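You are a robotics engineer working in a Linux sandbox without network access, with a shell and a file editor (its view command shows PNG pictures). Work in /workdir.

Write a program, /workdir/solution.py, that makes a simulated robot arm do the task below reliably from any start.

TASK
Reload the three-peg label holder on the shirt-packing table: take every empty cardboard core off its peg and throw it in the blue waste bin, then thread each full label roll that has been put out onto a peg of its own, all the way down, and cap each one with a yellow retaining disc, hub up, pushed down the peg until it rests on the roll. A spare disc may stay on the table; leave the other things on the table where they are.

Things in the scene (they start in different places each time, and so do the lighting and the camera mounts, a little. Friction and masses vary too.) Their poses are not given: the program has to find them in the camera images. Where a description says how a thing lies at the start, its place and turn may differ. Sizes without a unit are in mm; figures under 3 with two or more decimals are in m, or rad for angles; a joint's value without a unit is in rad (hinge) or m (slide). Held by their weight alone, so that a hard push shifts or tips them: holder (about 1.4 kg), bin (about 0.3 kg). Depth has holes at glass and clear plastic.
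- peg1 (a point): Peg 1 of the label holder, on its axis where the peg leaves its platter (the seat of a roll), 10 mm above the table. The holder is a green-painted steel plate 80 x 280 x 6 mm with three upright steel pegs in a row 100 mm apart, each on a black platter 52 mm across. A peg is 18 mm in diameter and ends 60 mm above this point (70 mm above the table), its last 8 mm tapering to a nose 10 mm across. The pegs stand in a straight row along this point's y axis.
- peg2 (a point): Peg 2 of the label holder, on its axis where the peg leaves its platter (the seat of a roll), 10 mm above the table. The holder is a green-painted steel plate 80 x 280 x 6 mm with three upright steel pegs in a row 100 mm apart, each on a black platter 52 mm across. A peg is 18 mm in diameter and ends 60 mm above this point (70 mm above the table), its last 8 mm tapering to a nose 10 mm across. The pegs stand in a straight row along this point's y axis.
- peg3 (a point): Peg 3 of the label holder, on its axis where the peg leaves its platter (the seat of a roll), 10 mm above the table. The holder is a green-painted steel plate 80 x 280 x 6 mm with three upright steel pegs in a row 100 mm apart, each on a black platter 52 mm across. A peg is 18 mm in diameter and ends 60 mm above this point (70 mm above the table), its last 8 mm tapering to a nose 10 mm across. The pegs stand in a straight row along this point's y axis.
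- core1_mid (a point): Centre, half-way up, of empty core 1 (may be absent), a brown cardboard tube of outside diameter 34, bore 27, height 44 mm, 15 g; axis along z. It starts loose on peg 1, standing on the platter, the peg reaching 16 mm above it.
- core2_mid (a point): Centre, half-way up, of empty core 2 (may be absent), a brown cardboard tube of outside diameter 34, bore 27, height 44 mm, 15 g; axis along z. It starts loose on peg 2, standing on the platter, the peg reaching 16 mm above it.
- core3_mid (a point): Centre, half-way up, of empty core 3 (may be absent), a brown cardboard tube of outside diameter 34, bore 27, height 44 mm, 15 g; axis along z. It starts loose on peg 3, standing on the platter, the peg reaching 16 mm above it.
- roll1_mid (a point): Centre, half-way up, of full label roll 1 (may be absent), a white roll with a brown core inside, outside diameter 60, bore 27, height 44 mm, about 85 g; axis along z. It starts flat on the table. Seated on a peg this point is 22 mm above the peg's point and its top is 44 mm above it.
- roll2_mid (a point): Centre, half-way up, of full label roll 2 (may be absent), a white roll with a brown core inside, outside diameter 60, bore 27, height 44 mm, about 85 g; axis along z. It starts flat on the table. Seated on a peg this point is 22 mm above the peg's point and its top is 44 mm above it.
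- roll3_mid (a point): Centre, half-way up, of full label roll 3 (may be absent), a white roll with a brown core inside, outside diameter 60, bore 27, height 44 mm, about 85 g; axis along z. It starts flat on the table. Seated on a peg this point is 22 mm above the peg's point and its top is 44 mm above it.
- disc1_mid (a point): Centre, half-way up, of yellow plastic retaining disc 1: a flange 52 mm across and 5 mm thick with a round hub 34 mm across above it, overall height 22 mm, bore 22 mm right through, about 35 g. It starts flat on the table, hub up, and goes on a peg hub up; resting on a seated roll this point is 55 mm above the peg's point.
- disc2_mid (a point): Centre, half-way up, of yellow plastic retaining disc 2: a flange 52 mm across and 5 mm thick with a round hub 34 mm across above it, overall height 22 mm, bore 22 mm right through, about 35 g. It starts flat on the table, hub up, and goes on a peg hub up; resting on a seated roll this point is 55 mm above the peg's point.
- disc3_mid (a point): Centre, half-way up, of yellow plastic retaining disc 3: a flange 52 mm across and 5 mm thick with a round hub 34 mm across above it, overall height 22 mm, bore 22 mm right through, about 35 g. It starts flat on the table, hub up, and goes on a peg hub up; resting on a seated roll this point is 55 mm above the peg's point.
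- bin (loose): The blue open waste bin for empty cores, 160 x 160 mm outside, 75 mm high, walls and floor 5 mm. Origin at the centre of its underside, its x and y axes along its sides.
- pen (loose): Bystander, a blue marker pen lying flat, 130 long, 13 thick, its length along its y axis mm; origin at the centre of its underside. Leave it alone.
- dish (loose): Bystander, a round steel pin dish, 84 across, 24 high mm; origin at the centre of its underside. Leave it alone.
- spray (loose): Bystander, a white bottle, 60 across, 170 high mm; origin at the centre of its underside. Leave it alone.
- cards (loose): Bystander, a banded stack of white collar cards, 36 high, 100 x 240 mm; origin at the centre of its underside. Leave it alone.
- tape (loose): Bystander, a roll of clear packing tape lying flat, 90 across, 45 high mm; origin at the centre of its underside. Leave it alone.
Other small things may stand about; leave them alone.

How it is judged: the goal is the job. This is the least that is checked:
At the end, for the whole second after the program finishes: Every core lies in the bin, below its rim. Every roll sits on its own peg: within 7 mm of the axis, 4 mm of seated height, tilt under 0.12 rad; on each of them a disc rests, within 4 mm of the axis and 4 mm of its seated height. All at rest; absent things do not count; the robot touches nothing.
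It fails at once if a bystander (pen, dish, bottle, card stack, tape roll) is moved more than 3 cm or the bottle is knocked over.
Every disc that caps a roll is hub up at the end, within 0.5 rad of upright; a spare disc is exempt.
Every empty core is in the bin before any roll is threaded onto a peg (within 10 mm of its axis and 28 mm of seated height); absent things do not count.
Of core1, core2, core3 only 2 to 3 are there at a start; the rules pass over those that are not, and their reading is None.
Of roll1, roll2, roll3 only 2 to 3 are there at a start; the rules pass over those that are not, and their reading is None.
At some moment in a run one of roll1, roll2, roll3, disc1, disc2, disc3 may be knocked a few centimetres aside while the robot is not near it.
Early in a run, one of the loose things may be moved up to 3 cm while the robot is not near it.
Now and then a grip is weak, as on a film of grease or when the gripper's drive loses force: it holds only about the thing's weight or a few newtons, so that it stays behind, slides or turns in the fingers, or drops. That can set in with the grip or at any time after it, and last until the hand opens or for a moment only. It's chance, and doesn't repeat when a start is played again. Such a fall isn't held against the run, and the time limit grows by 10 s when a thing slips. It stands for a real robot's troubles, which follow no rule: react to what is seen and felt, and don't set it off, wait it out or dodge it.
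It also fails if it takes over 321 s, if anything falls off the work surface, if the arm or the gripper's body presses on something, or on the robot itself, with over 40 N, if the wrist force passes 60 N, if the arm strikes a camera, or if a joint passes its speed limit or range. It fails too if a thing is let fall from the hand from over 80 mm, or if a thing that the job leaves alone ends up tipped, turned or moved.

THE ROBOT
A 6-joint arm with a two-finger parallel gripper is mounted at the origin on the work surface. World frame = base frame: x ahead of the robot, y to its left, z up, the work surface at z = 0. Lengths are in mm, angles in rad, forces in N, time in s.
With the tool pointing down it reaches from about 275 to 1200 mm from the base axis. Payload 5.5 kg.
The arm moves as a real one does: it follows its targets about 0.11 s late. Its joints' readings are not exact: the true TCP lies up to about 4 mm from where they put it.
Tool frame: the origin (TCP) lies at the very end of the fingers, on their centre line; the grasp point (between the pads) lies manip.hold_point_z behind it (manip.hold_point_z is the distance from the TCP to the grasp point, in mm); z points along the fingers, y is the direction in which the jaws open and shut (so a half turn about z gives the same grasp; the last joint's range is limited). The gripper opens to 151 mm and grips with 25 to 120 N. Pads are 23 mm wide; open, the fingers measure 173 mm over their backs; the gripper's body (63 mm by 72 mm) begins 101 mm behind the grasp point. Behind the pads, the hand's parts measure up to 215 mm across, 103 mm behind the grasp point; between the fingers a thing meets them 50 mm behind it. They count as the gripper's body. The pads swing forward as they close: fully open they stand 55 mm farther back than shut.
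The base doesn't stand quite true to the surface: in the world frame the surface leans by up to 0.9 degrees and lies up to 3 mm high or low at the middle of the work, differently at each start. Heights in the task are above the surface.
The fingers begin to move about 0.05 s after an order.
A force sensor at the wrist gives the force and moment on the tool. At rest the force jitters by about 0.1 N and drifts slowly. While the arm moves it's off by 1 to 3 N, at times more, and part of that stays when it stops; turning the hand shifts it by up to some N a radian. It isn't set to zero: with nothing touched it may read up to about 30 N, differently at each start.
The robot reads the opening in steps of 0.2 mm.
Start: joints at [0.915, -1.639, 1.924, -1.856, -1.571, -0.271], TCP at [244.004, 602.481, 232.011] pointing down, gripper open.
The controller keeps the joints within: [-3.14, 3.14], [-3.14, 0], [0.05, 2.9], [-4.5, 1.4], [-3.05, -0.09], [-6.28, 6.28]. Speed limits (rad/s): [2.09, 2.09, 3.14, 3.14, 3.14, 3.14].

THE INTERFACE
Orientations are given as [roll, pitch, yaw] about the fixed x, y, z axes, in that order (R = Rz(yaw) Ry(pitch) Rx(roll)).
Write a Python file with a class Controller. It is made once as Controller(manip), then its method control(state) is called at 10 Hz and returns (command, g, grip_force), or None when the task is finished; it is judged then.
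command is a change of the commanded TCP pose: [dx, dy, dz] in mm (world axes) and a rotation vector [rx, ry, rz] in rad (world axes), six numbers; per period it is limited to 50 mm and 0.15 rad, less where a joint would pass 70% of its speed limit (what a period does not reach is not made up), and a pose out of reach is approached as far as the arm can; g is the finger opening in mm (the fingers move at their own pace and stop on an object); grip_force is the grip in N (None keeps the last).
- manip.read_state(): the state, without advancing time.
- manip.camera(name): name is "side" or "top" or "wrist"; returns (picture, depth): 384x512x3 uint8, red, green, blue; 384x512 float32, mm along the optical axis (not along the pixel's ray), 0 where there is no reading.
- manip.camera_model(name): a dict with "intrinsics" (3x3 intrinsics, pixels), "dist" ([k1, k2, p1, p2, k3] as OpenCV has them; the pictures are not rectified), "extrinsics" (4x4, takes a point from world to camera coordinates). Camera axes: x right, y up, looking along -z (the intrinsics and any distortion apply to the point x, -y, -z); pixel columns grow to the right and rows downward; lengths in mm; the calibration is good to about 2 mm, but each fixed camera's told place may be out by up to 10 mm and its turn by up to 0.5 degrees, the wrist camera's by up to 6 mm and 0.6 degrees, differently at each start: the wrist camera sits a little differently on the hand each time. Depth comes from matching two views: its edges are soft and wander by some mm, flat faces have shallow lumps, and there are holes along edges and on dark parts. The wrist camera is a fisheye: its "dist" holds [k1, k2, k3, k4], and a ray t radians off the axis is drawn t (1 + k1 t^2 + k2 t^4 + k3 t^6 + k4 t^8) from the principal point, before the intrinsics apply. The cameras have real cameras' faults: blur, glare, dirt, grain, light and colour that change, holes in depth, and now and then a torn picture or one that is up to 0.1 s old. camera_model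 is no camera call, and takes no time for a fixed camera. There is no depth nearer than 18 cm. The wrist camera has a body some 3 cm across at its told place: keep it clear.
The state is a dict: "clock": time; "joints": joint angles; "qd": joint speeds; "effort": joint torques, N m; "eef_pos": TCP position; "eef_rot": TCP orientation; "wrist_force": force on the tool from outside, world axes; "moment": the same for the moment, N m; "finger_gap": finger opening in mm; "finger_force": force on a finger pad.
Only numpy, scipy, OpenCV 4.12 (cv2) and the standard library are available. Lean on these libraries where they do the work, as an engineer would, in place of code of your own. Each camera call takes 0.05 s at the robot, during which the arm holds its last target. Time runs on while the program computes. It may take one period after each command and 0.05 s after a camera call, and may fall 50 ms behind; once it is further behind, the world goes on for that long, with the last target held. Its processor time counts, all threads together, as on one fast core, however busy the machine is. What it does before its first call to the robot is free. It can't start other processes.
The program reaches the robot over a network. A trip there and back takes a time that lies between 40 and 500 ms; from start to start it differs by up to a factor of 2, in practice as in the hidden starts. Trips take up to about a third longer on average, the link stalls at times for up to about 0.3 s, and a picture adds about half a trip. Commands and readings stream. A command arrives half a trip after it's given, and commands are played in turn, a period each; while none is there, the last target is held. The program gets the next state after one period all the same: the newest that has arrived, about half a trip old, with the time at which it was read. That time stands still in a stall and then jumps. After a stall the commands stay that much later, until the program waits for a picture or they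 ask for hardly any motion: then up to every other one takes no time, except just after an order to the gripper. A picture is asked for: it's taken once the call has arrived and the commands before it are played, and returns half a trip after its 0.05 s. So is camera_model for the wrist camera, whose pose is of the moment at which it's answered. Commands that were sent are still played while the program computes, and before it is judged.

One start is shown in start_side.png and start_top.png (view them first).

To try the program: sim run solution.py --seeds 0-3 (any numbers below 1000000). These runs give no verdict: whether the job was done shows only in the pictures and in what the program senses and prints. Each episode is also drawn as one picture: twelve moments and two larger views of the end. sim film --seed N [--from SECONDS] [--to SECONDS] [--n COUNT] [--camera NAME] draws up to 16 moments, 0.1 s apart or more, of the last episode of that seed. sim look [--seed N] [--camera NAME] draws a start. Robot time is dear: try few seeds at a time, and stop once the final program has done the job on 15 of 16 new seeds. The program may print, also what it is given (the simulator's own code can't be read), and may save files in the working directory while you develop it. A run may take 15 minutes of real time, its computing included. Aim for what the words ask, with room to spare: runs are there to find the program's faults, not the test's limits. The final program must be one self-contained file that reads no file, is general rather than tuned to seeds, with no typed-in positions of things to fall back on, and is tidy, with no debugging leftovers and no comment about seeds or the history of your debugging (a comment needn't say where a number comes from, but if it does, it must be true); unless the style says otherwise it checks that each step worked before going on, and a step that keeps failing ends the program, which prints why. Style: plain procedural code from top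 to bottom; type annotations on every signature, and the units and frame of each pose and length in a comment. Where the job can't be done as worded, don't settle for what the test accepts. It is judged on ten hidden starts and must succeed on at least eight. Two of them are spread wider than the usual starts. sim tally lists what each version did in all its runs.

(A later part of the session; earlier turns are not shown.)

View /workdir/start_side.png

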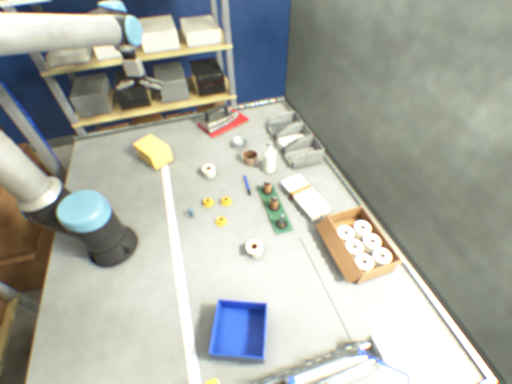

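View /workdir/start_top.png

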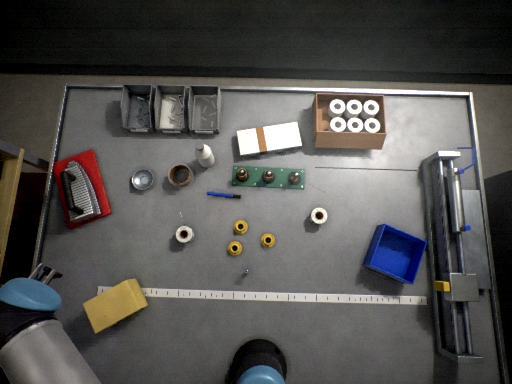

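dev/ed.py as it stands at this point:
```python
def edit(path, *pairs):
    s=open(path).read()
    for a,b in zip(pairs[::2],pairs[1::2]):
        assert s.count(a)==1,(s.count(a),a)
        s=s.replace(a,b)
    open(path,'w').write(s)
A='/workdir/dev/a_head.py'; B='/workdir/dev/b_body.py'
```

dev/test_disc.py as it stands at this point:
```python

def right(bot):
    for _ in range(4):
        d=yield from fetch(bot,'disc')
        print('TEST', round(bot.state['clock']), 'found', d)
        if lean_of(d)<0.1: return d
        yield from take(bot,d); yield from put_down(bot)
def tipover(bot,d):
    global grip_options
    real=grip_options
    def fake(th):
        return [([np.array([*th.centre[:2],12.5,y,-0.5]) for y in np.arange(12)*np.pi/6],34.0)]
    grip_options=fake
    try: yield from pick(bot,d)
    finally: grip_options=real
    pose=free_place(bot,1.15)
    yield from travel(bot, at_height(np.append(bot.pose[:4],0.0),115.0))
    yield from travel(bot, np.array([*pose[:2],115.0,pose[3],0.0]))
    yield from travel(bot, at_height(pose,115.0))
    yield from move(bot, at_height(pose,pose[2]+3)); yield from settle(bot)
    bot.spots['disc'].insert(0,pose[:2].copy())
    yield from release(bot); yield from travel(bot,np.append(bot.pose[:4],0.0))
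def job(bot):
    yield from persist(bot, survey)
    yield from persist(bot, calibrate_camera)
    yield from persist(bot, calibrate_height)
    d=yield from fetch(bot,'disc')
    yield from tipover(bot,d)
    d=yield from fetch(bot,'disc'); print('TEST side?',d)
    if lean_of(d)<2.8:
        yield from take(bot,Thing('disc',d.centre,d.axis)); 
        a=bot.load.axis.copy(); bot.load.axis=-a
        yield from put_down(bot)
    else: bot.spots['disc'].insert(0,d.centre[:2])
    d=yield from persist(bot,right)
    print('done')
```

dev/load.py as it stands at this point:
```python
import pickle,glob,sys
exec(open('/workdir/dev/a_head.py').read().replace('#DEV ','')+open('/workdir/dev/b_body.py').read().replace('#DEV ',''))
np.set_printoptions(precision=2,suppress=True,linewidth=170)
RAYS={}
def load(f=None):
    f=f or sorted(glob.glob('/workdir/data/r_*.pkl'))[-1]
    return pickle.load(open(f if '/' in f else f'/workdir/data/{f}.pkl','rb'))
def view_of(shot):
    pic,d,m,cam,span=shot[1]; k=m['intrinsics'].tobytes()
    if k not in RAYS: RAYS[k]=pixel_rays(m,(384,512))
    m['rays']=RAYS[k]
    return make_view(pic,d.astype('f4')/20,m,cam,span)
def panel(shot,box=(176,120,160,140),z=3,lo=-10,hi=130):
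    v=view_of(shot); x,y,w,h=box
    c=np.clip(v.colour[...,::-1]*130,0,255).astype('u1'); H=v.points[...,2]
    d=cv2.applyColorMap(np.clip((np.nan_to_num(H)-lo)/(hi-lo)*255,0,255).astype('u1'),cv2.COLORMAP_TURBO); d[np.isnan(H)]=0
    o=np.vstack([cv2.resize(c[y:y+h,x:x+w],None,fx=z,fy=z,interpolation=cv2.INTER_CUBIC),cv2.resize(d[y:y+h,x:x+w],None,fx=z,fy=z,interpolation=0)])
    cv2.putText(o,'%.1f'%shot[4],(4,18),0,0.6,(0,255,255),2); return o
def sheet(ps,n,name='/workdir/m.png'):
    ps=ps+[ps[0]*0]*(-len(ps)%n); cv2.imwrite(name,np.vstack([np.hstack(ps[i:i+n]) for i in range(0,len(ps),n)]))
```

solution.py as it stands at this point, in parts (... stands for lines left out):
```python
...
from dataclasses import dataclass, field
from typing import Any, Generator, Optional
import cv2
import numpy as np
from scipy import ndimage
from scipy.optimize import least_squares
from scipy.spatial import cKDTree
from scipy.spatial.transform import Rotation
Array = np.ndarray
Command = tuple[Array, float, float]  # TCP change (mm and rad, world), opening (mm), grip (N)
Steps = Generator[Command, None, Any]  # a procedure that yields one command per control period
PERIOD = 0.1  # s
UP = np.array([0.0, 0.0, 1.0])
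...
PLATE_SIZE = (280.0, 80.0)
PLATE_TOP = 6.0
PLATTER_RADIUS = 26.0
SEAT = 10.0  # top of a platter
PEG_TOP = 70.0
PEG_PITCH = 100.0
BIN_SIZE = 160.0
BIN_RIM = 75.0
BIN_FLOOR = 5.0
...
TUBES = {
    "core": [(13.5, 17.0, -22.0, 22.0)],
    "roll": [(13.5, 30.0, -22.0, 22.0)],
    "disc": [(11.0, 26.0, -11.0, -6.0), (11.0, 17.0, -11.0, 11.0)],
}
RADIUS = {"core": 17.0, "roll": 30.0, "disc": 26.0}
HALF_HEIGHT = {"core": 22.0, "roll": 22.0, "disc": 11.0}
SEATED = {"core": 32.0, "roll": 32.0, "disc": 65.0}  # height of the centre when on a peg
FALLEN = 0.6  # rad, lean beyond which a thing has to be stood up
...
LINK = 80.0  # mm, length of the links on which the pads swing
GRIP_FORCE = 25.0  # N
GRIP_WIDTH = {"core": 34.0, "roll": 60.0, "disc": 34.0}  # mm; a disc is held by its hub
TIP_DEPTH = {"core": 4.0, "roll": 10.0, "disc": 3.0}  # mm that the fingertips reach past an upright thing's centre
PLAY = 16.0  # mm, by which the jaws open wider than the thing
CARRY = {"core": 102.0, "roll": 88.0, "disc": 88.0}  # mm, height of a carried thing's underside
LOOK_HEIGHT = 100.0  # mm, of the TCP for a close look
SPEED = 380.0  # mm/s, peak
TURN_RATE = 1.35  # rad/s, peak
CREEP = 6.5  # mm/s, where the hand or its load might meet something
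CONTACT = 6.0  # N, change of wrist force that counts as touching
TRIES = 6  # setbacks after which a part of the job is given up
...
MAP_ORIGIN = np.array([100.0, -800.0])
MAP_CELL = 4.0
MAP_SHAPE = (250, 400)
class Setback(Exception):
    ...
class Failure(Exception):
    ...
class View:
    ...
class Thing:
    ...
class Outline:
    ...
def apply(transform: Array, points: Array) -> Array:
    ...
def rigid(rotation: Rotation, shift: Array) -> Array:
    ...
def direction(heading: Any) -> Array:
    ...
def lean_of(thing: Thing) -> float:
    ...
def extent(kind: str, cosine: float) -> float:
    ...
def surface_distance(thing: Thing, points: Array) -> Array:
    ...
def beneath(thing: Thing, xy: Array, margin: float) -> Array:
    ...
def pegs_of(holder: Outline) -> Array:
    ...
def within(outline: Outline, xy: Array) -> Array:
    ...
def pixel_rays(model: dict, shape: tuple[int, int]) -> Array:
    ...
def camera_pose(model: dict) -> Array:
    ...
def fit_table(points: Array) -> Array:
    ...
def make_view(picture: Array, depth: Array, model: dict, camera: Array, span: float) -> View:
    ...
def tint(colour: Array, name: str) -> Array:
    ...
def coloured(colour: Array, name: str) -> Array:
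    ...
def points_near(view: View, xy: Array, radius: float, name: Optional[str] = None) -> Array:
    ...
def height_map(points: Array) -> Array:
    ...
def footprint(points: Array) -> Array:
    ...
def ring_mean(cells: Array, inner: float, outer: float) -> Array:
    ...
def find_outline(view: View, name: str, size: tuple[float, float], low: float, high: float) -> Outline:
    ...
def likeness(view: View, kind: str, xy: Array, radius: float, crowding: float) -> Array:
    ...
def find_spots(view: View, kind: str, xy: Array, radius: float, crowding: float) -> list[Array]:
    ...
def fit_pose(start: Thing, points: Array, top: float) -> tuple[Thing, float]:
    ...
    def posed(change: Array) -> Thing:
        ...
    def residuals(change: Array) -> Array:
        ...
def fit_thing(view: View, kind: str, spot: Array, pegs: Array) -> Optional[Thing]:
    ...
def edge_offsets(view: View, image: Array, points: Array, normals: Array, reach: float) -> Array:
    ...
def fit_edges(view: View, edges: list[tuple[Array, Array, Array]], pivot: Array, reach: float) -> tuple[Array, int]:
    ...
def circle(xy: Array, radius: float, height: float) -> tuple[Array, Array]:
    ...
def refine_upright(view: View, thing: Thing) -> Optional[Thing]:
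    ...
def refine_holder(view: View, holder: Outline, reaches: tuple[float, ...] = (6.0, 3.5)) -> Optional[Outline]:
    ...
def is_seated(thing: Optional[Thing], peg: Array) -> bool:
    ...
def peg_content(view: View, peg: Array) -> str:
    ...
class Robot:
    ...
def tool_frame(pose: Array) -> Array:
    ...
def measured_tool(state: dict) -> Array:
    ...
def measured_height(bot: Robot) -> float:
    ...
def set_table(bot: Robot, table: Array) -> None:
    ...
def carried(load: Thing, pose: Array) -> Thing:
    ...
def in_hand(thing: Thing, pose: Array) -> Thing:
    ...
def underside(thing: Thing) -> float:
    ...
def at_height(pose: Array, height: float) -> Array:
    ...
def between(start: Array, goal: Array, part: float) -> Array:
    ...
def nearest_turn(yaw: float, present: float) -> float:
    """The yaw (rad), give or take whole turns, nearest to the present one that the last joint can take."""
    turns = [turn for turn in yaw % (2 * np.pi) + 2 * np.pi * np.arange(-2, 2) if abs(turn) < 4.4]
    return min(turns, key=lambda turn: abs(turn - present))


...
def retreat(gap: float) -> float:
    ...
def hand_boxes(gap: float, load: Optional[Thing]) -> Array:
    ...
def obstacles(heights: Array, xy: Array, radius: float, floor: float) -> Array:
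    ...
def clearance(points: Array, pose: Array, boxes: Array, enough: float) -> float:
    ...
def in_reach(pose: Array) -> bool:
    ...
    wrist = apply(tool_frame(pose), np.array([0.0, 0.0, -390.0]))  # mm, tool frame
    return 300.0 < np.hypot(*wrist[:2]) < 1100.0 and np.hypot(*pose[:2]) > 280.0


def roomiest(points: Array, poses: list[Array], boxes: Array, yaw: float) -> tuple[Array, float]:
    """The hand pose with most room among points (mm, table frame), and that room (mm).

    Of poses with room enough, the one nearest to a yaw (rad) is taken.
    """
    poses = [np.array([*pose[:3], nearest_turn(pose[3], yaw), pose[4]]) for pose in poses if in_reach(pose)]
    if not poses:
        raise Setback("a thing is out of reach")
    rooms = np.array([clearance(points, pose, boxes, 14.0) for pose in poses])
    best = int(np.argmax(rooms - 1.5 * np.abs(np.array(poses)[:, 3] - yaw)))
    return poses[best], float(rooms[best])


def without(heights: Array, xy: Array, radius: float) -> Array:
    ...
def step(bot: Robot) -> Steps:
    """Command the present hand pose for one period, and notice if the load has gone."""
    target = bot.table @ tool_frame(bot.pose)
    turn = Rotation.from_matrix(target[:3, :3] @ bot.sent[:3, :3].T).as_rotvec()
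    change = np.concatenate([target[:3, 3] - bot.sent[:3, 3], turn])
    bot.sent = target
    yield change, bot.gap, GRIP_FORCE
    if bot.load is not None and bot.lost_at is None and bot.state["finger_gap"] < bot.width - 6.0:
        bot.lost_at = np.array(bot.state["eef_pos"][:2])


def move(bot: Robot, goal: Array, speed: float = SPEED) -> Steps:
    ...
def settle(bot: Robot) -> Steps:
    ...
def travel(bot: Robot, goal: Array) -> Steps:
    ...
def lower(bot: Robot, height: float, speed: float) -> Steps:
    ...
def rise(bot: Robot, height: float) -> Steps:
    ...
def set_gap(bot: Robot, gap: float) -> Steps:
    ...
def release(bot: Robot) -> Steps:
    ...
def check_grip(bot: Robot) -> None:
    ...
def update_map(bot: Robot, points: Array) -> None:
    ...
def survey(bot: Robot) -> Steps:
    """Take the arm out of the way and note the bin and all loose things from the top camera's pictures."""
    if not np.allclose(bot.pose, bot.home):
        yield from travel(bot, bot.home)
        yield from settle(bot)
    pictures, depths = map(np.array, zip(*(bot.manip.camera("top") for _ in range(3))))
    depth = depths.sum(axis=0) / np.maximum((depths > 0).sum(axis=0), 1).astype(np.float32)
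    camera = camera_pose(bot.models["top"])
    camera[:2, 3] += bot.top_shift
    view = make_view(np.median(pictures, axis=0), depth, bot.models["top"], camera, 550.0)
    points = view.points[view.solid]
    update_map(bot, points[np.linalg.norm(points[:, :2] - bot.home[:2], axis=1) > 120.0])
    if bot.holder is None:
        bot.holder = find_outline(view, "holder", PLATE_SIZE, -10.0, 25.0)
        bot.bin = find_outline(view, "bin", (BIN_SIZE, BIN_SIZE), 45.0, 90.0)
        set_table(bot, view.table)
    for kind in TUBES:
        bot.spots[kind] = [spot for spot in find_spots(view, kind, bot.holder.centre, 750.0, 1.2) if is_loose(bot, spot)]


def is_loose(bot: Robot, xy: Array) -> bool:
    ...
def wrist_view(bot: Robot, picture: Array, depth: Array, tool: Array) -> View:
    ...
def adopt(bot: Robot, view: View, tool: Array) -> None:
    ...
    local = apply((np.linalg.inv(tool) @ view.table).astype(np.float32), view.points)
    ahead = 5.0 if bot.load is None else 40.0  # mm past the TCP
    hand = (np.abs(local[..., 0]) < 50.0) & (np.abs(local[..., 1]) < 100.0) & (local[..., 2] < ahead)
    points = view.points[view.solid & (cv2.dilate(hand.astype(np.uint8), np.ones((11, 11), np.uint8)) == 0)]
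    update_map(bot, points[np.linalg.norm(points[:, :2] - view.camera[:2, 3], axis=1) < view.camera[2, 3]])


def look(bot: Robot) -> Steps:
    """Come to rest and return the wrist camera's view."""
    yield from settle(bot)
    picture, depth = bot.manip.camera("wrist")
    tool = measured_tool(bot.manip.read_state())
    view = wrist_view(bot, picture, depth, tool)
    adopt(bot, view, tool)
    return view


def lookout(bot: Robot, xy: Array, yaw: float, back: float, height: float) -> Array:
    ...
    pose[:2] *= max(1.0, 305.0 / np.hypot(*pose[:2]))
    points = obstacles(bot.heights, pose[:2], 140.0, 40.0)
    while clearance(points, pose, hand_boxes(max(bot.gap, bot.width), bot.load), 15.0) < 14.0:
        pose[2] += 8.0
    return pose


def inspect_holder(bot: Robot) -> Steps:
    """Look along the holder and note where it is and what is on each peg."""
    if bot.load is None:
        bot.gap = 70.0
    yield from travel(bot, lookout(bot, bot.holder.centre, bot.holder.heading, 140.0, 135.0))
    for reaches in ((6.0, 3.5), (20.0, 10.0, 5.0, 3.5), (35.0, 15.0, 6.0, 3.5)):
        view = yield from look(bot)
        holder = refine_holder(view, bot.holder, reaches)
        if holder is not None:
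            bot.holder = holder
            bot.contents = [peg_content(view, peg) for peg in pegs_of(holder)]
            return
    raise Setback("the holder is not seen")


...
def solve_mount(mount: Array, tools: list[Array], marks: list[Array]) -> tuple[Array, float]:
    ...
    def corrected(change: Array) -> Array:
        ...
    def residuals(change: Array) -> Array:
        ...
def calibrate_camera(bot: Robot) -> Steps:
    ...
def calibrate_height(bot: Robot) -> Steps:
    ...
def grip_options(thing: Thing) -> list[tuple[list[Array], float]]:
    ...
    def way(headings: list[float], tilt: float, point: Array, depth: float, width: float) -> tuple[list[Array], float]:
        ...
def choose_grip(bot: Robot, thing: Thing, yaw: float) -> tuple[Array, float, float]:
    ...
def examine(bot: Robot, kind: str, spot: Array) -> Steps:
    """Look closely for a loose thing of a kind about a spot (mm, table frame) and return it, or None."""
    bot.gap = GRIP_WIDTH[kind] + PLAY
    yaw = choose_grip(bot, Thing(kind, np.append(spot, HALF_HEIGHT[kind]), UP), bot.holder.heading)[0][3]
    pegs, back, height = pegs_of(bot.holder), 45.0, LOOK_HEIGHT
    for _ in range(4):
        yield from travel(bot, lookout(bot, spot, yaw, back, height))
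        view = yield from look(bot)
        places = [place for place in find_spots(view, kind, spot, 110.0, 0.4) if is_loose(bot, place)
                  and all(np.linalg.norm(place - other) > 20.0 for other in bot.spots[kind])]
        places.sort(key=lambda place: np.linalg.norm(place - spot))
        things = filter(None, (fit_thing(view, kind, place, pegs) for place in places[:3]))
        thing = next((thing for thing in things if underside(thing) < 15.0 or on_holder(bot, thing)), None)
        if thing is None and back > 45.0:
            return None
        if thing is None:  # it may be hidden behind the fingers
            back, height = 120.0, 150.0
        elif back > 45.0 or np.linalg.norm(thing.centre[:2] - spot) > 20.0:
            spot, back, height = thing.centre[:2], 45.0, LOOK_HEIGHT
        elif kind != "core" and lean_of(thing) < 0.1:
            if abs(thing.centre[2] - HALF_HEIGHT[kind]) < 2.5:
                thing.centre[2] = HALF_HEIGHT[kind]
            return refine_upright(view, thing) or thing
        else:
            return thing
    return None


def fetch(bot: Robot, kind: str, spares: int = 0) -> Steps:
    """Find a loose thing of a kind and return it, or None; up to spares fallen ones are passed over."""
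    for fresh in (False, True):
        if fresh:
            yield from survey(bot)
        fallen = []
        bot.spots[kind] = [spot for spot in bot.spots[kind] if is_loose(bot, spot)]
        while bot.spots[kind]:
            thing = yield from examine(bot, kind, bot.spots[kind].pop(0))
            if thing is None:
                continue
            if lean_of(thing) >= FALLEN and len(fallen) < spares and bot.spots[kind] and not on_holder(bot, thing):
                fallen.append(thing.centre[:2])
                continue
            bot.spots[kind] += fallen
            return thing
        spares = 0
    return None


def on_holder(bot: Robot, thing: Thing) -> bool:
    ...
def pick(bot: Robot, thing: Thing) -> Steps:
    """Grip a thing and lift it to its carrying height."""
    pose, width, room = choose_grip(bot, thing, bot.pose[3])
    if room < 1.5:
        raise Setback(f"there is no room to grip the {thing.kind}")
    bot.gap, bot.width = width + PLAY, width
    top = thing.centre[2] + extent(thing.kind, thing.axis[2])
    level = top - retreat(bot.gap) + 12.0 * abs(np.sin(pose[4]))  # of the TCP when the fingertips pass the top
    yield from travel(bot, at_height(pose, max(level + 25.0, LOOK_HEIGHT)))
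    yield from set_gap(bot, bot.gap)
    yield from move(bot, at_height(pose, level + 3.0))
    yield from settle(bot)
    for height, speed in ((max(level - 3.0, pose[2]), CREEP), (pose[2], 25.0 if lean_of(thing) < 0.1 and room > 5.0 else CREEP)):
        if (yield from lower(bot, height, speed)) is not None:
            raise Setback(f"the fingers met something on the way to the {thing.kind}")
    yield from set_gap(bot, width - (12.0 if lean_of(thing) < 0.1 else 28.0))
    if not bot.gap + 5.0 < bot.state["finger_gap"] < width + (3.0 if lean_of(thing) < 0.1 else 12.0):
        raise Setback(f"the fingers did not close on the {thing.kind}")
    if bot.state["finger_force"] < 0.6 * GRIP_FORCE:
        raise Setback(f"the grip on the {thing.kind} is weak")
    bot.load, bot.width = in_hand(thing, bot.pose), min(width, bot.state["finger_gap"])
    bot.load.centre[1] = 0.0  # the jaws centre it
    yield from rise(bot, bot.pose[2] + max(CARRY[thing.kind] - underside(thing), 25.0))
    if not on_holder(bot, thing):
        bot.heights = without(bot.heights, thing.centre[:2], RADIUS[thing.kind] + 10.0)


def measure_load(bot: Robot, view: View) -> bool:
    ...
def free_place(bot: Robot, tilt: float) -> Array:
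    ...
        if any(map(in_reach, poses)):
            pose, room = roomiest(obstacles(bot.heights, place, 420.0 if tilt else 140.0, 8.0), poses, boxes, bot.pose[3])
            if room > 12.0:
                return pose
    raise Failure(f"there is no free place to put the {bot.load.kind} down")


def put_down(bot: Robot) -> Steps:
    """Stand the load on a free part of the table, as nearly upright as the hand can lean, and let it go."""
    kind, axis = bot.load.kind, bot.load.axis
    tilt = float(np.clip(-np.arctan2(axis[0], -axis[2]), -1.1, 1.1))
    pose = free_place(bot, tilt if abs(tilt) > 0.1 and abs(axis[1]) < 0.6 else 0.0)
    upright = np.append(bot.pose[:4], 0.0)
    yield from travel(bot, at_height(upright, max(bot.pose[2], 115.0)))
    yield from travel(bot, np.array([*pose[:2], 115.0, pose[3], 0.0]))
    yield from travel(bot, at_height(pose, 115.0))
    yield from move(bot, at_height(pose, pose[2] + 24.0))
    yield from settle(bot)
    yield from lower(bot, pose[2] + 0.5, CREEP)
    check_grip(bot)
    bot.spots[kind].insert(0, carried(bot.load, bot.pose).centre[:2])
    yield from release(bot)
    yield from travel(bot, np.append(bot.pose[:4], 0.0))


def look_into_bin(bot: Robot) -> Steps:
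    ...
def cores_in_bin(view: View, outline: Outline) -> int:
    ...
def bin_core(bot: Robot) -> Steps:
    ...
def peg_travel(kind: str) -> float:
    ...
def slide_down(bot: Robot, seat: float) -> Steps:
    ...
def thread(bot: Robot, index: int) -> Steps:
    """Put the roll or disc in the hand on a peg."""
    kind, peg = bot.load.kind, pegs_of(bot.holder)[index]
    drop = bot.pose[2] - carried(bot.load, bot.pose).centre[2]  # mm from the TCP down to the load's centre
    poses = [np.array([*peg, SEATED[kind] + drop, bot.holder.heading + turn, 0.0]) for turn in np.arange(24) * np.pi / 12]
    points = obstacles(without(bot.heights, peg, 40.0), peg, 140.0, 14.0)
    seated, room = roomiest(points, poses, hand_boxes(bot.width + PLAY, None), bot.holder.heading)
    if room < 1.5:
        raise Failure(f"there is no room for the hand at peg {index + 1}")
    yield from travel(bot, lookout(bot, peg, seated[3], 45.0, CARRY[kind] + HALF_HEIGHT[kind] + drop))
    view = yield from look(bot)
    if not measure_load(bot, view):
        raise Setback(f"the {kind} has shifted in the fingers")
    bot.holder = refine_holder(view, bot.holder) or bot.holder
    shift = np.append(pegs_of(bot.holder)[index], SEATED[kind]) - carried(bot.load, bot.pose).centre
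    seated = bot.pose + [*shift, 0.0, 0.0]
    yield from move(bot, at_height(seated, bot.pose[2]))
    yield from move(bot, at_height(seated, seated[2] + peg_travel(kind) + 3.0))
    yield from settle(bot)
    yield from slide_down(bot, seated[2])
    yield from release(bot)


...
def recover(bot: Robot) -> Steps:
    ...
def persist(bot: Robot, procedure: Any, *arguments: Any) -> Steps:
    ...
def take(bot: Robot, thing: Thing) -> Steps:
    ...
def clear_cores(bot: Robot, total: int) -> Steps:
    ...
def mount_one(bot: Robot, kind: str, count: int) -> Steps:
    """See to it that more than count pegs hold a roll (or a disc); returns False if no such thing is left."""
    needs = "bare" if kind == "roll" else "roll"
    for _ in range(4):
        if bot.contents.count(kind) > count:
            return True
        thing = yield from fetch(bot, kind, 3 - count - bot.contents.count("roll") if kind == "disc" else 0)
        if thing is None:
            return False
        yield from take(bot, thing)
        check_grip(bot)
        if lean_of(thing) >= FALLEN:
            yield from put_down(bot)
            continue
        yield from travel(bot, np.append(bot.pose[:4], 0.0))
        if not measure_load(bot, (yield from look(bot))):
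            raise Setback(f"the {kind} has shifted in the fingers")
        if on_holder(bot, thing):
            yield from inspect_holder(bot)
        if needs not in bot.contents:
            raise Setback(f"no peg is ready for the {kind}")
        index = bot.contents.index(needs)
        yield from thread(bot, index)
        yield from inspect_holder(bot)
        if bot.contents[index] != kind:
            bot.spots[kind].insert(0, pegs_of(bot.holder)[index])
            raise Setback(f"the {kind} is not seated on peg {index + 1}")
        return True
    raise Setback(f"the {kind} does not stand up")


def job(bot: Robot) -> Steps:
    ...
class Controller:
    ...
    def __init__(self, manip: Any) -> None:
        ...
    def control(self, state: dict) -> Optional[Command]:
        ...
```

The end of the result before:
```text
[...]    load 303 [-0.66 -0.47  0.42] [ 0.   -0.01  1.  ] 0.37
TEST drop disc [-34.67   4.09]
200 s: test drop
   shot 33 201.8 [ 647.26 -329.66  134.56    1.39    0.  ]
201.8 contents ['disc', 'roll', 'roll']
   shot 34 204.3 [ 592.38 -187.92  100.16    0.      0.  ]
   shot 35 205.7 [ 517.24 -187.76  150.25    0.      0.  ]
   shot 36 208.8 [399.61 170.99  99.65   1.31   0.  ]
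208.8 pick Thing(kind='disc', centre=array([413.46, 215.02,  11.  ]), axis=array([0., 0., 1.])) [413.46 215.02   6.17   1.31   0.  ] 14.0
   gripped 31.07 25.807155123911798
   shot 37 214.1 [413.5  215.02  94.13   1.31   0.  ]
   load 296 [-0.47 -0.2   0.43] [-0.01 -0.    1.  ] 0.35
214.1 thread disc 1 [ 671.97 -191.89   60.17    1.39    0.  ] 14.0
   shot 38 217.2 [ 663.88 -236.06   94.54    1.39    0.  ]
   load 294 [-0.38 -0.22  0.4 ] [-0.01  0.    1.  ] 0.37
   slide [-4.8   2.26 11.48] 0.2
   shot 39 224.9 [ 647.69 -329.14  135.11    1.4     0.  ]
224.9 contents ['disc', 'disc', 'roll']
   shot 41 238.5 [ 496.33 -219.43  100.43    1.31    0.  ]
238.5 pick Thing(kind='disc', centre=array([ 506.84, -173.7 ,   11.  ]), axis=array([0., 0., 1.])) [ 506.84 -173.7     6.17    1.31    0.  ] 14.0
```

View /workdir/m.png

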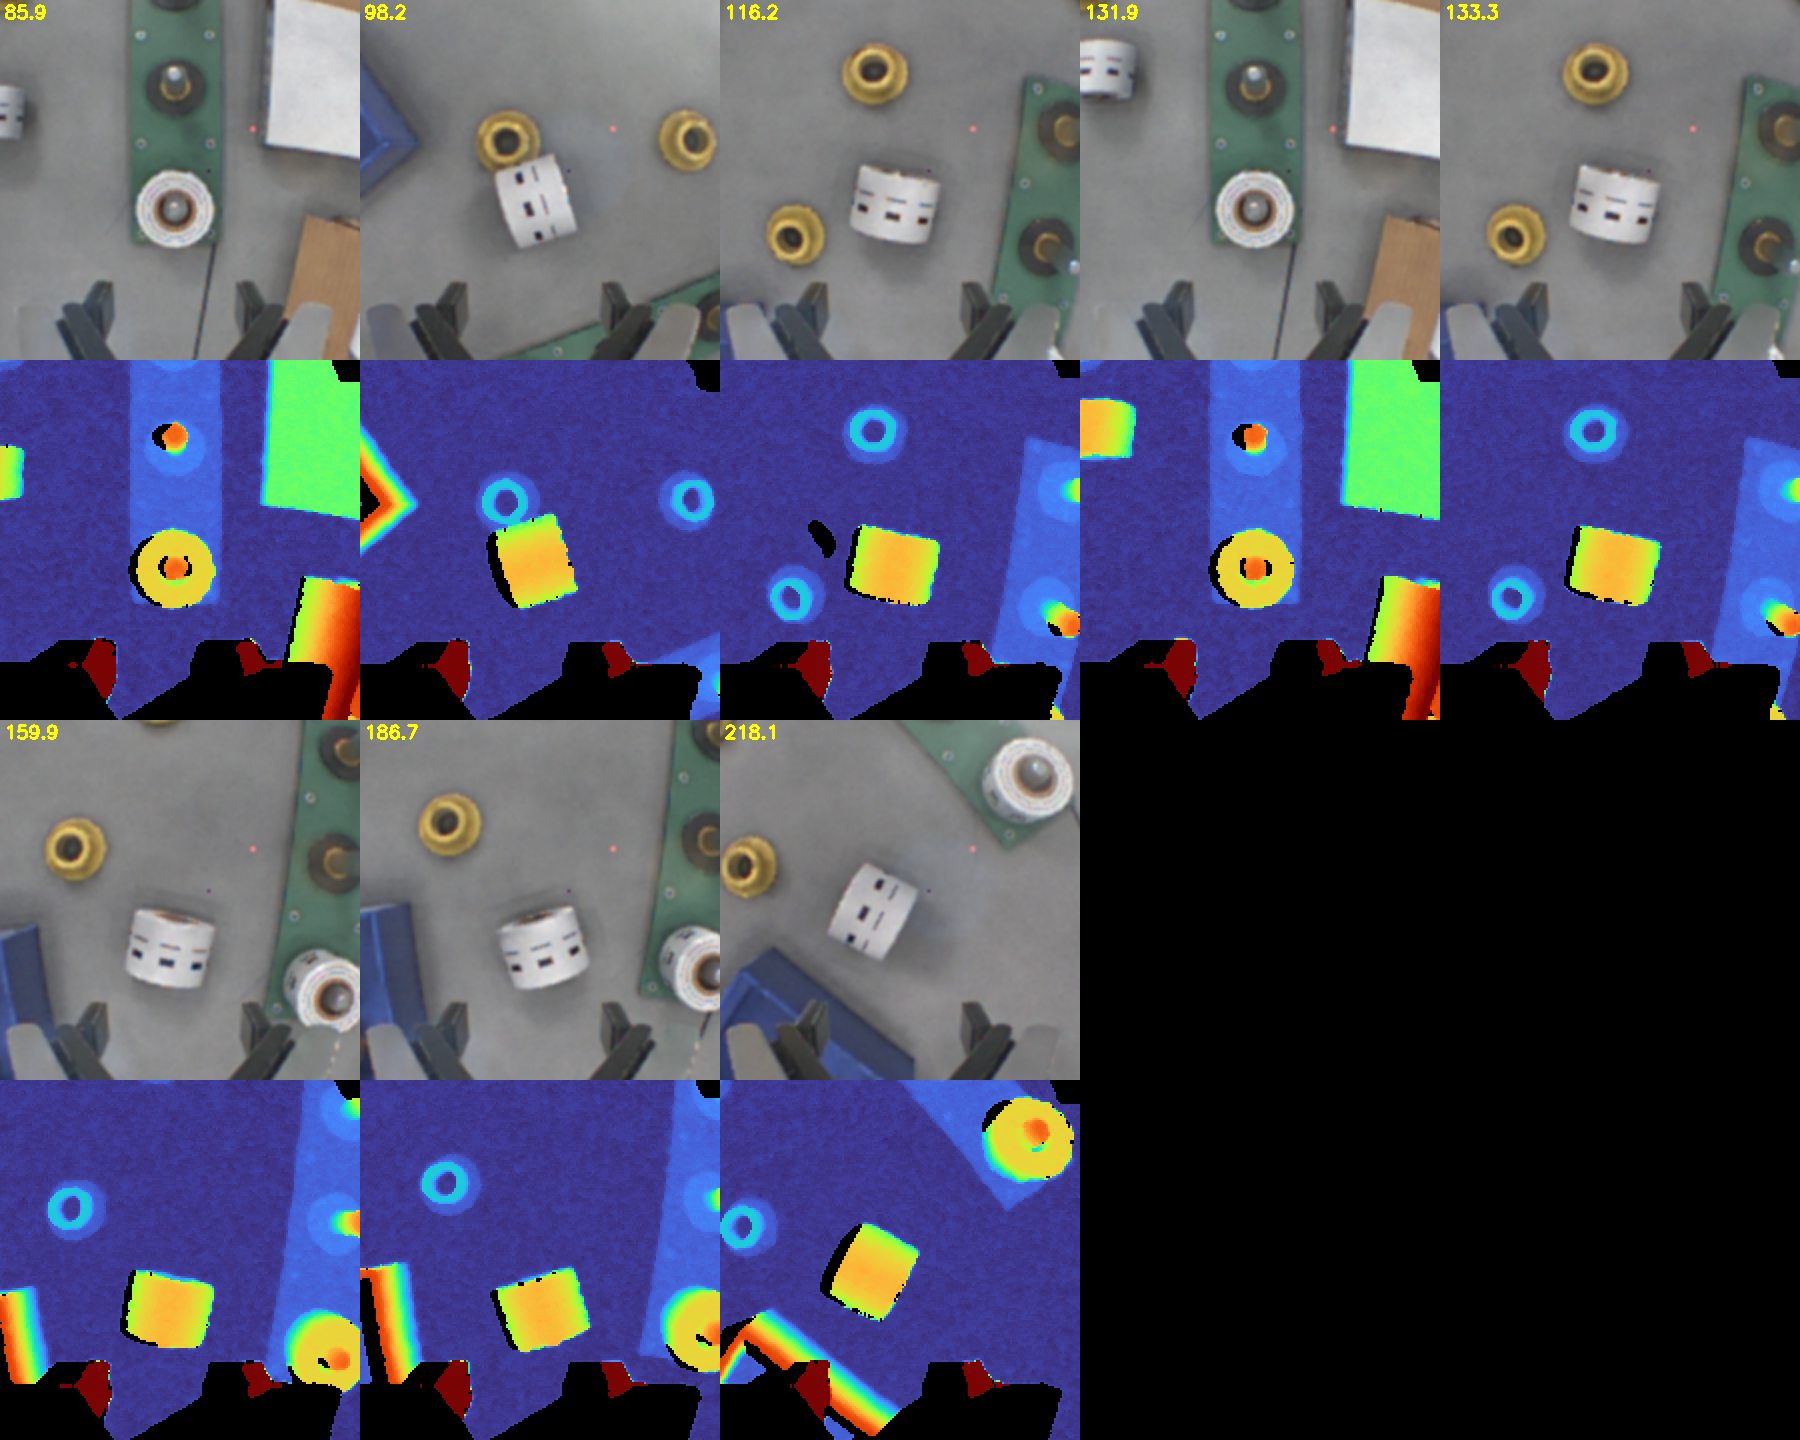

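```bash
cd /workdir/dev; python3 - <<'E'
from ed import *
edit(B,'''def put_down(bot: Robot) -> Steps:
    """Stand the load on a free part of the table, as nearly upright as the hand can lean, and let it go."""
    kind, axis = bot.load.kind, bot.load.axis
''','''def put_down(bot: Robot, doubt: float) -> Steps:
    """Stand the load on a free part of the table, as nearly upright as the hand can lean, and let it go.

    doubt (mm) is how much lower than thought the load may hang.
    """
    kind, axis = bot.load.kind, bot.load.axis
    if kind != "disc" and axis[2] > 0:  # either end may be up
        axis = -axis
''','pose[2] + 24.0))','pose[2] + doubt))',
'''        try:
            yield from put_down(bot)''','''        try:
            yield from put_down(bot, 26.0)''',
'''            yield from put_down(bot)
            continue''','''            yield from put_down(bot, 10.0)
            continue''',
'''        if on_holder(bot, thing):
            yield from inspect_holder(bot)''','''        if "blocked" in bot.contents:
            yield from inspect_holder(bot)''',
'''    for height, speed in ((max(level - 3.0, pose[2]), CREEP), (pose[2], 25.0 if lean_of(thing) < 0.1 and room > 5.0 else CREEP)):
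''','''    pace = CREEP if room < 5.0 else 25.0 if upright else 12.0  # mm/s
    for height, speed in ((max(level - 3.0, pose[2]), CREEP), (pose[2], pace)):
''','''    bot.gap, bot.width = width + PLAY, width
''','''    bot.gap, bot.width, upright = width + PLAY, width, lean_of(thing) < 0.1
''','width - (12.0 if lean_of(thing) < 0.1 else 28.0)','width - (12.0 if upright else 28.0)','width + (3.0 if lean_of(thing) < 0.1 else 12.0)','width + (3.0 if upright else 12.0)',
'bot.state["finger_gap"] < bot.width - 6.0:','bot.state["finger_gap"] < bot.gap + 3.0:',
'find_spots(view, kind, spot, 110.0, 0.4)','find_spots(view, kind, spot, 160.0, 0.4)',
'abs(turn) < 4.4','abs(turn) < 4.0',
'''    yield from settle(bot)
    picture, depth = bot.manip.camera("wrist")
    tool = measured_tool(bot.manip.read_state())
    view''','''    picture, depth, tool = yield from shoot(bot)
    view''',
'''def look(bot''','''def shoot(bot: Robot) -> Steps:
    """Come to rest and return the wrist camera's picture, its depth (mm) and the tool frame (4x4, to world, mm)."""
    yield from settle(bot)
    yield from step(bot)  # a picture may be a period old
    return *bot.manip.camera("wrist"), measured_tool(bot.manip.read_state())


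def look(bot''',
'''        yield from settle(bot)
        shots.append((*bot.manip.camera("wrist"), measured_tool(bot.manip.read_state())))
''','''        shots.append((yield from shoot(bot)))
''',
'''    view = make_view(np.median(pictures, axis=0), depth, bot.models["top"], camera, 550.0)
''','''    view = make_view(np.median(pictures, axis=0), depth, bot.models["top"], camera, 550.0)
    fill_holes(view, cv2.morphologyEx((depth == 0).astype(np.uint8), cv2.MORPH_OPEN, np.ones((2, 2), np.uint8)) > 0)
''',
'''        bot.holder = find_outline(view, "holder", PLATE_SIZE, -10.0, 25.0)
        bot.bin = find_outline(view, "bin", (BIN_SIZE, BIN_SIZE), 45.0, 90.0)
''','''        bot.bin = find_outline(view, "bin", (BIN_SIZE, BIN_SIZE), 50.0, 90.0)
        bot.holder = find_outline(view, "holder", PLATE_SIZE, -10.0, 25.0)
''',
'''    best = int(np.argmax(rooms - 1.5 * np.abs(np.array(poses)[:, 3] - yaw)))
''','''    berths = np.array([clearance(points[points[:, 2] > 95.0], pose, boxes, 45.0) for pose in poses])
    best = int(np.argmax(rooms + 0.2 * berths - 1.5 * np.abs(np.array(poses)[:, 3] - yaw)))
''','''    Of poses with room enough, the one nearest to a yaw (rad) is taken.''','''    Of poses with room enough, one that gives tall things a wide berth and is near a yaw (rad) is taken.''',
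'''    for fresh in (False, True):
        if fresh:
            yield from survey(bot)
''','''    for search in (None, survey, sweep):
        if search is not None:
            yield from search(bot)
''',
'''def inspect_holder''','''def sweep(bot: Robot) -> Steps:
    """Add the loose things that the wrist camera sees from an arc between the start pose and the bin."""
    bot.gap = 70.0
    first, last = (np.arctan2(xy[1], xy[0]) for xy in (bot.home, bot.bin.centre))
    for bearing in first + (last - first) * np.array([0.2, 0.5, 0.8]):
        yield from travel(bot, lookout(bot, 400.0 * direction(bearing), bearing, 0.0, 215.0))
        view = yield from look(bot)
        for kind, spots in bot.spots.items():
            spots += [spot for spot in find_spots(view, kind, view.camera[:2, 3], 300.0, 1.2)
                      if is_loose(bot, spot) and all(np.linalg.norm(spot - other) > 35.0 for other in spots)]


def inspect_holder''',
'''    bot.holder = refine_holder(view, bot.holder) or bot.holder
''','''    bot.holder = refine_holder(view, bot.holder) or bot.holder
    #DEV print('   pegshift', pegs_of(bot.holder)[index]-peg)
''')
edit(A,'def tint(','''def fill_holes(view: View, holes: Array) -> None:
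    """Take the pixels in holes, where clear plastic or glare leaves no depth, to show something as high as a roll."""
    rays = view.model["rays"][holes] @ view.camera[:3, :3].T
    view.points[holes] = view.camera[:3, 3] + rays * ((45.0 - view.camera[2, 3]) / rays[:, 2:])  # mm, table frame
    view.solid |= holes


def tint(''')
edit('test_disc.py','yield from take(bot,d); yield from put_down(bot)','yield from take(bot,d); yield from put_down(bot,10)','''-a
        yield from put_down(bot)''','''-a
        yield from put_down(bot,10)''')
E
cd ..; python3 dev/build.py; python3 - <<'E'
exec(open('dev/load.py').read())
import types
out=[]
for f in sorted(glob.glob('data/r_*.pkl')):
    S,L,H=load(f); s=S[0]
    if s[0]!='top': continue
    v=view_of(s); fill_holes(v,cv2.morphologyEx((s[1][1] == 0).astype(np.uint8), cv2.MORPH_OPEN, np.ones((2, 2), np.uint8)) > 0)
    h=find_outline(v,'holder',PLATE_SIZE,-10,25); b=find_outline(v,'bin',(160,160),50,90)
    bot=types.SimpleNamespace(heights=np.zeros(MAP_SHAPE),holder=h,bin=b,contents=[]); update_map(bot,v.points[v.solid])
    print(f,{k:[(tuple(map(int,p)),round(float(likeness(v,k,p,20,1.2)[tuple(((p-MAP_ORIGIN)/4).astype(int))]),2)) for p in find_spots(v,k,h.centre,750,1.2) if is_loose(bot,p)] for k in TUBES})
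    out.append(cv2.resize(cv2.applyColorMap(np.clip((bot.heights[::-1,::-1]+10)/130*255,0,255).astype('u1'),cv2.COLORMAP_TURBO),None,fx=1.6,fy=1.6,interpolation=0))
sheet(out[:9],3)
E
```

View /workdir/m.png

```text
   spot core [516.  52.] 0.71
   spot core [524. -44.] 0.61
   spot core [ 532. -144.] 0.49
   spot roll [ 412. -148.] 0.81
   spot roll [360. 336.] 0.59
   spot roll [876. 212.] 0.33
   spot disc [412. 108.] 0.92
   spot disc [528. 188.] 0.91
   spot disc [508. 340.] 0.9
data/r_1076445944.pkl {'core': [], 'roll': [((412, -148), 0.81), ((360, 336), 0.59), ((876, 212), 0.33)], 'disc': [((412, 108), 0.92), ((528, 188), 0.91), ((508, 340), 0.9)]}
   spot core [568.  24.] 0.81
   spot core [568. -76.] 0.79
   spot core [ 564. -176.] 0.66
   spot roll [524. 356.] 0.68
   spot roll [ 408. -116.] 0.55
   spot roll [444. 184.] 0.54
   spot roll [720. 324.] 0.39
   spot disc [552. 264.] 0.91
   spot disc [448.  80.] 0.9
   spot disc [404. 440.] 0.9
data/r_1534082390.pkl {'core': [], 'roll': [((524, 356), 0.68), ((408, -116), 0.55), ((444, 184), 0.54), ((720, 324), 0.39)], 'disc': [((552, 264), 0.91), ((448, 80), 0.9), ((404, 440), 0.9)]}
   spot core [568.  24.] 0.81
   spot core [568. -76.] 0.79
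   spot core [ 564. -176.] 0.66
   spot roll [524. 356.] 0.68
   spot roll [ 408. -116.] 0.55
   spot roll [444. 184.] 0.54
   spot roll [720. 324.] 0.39
   spot disc [552. 264.] 0.91
   spot disc [448.  80.] 0.9
   spot disc [404. 440.] 0.9
data/r_1961696463.pkl {'core': [], 'roll': [((524, 356), 0.68), ((408, -116), 0.55), ((444, 184), 0.54), ((720, 324), 0.39)], 'disc': [((552, 264), 0.91), ((448, 80), 0.9), ((404, 440), 0.9)]}
Traceback (most recent call last):
  File "<stdin>", line 8, in <module>
  File "<string>", line 286, in find_outline
Setback: the bin is not seen
```

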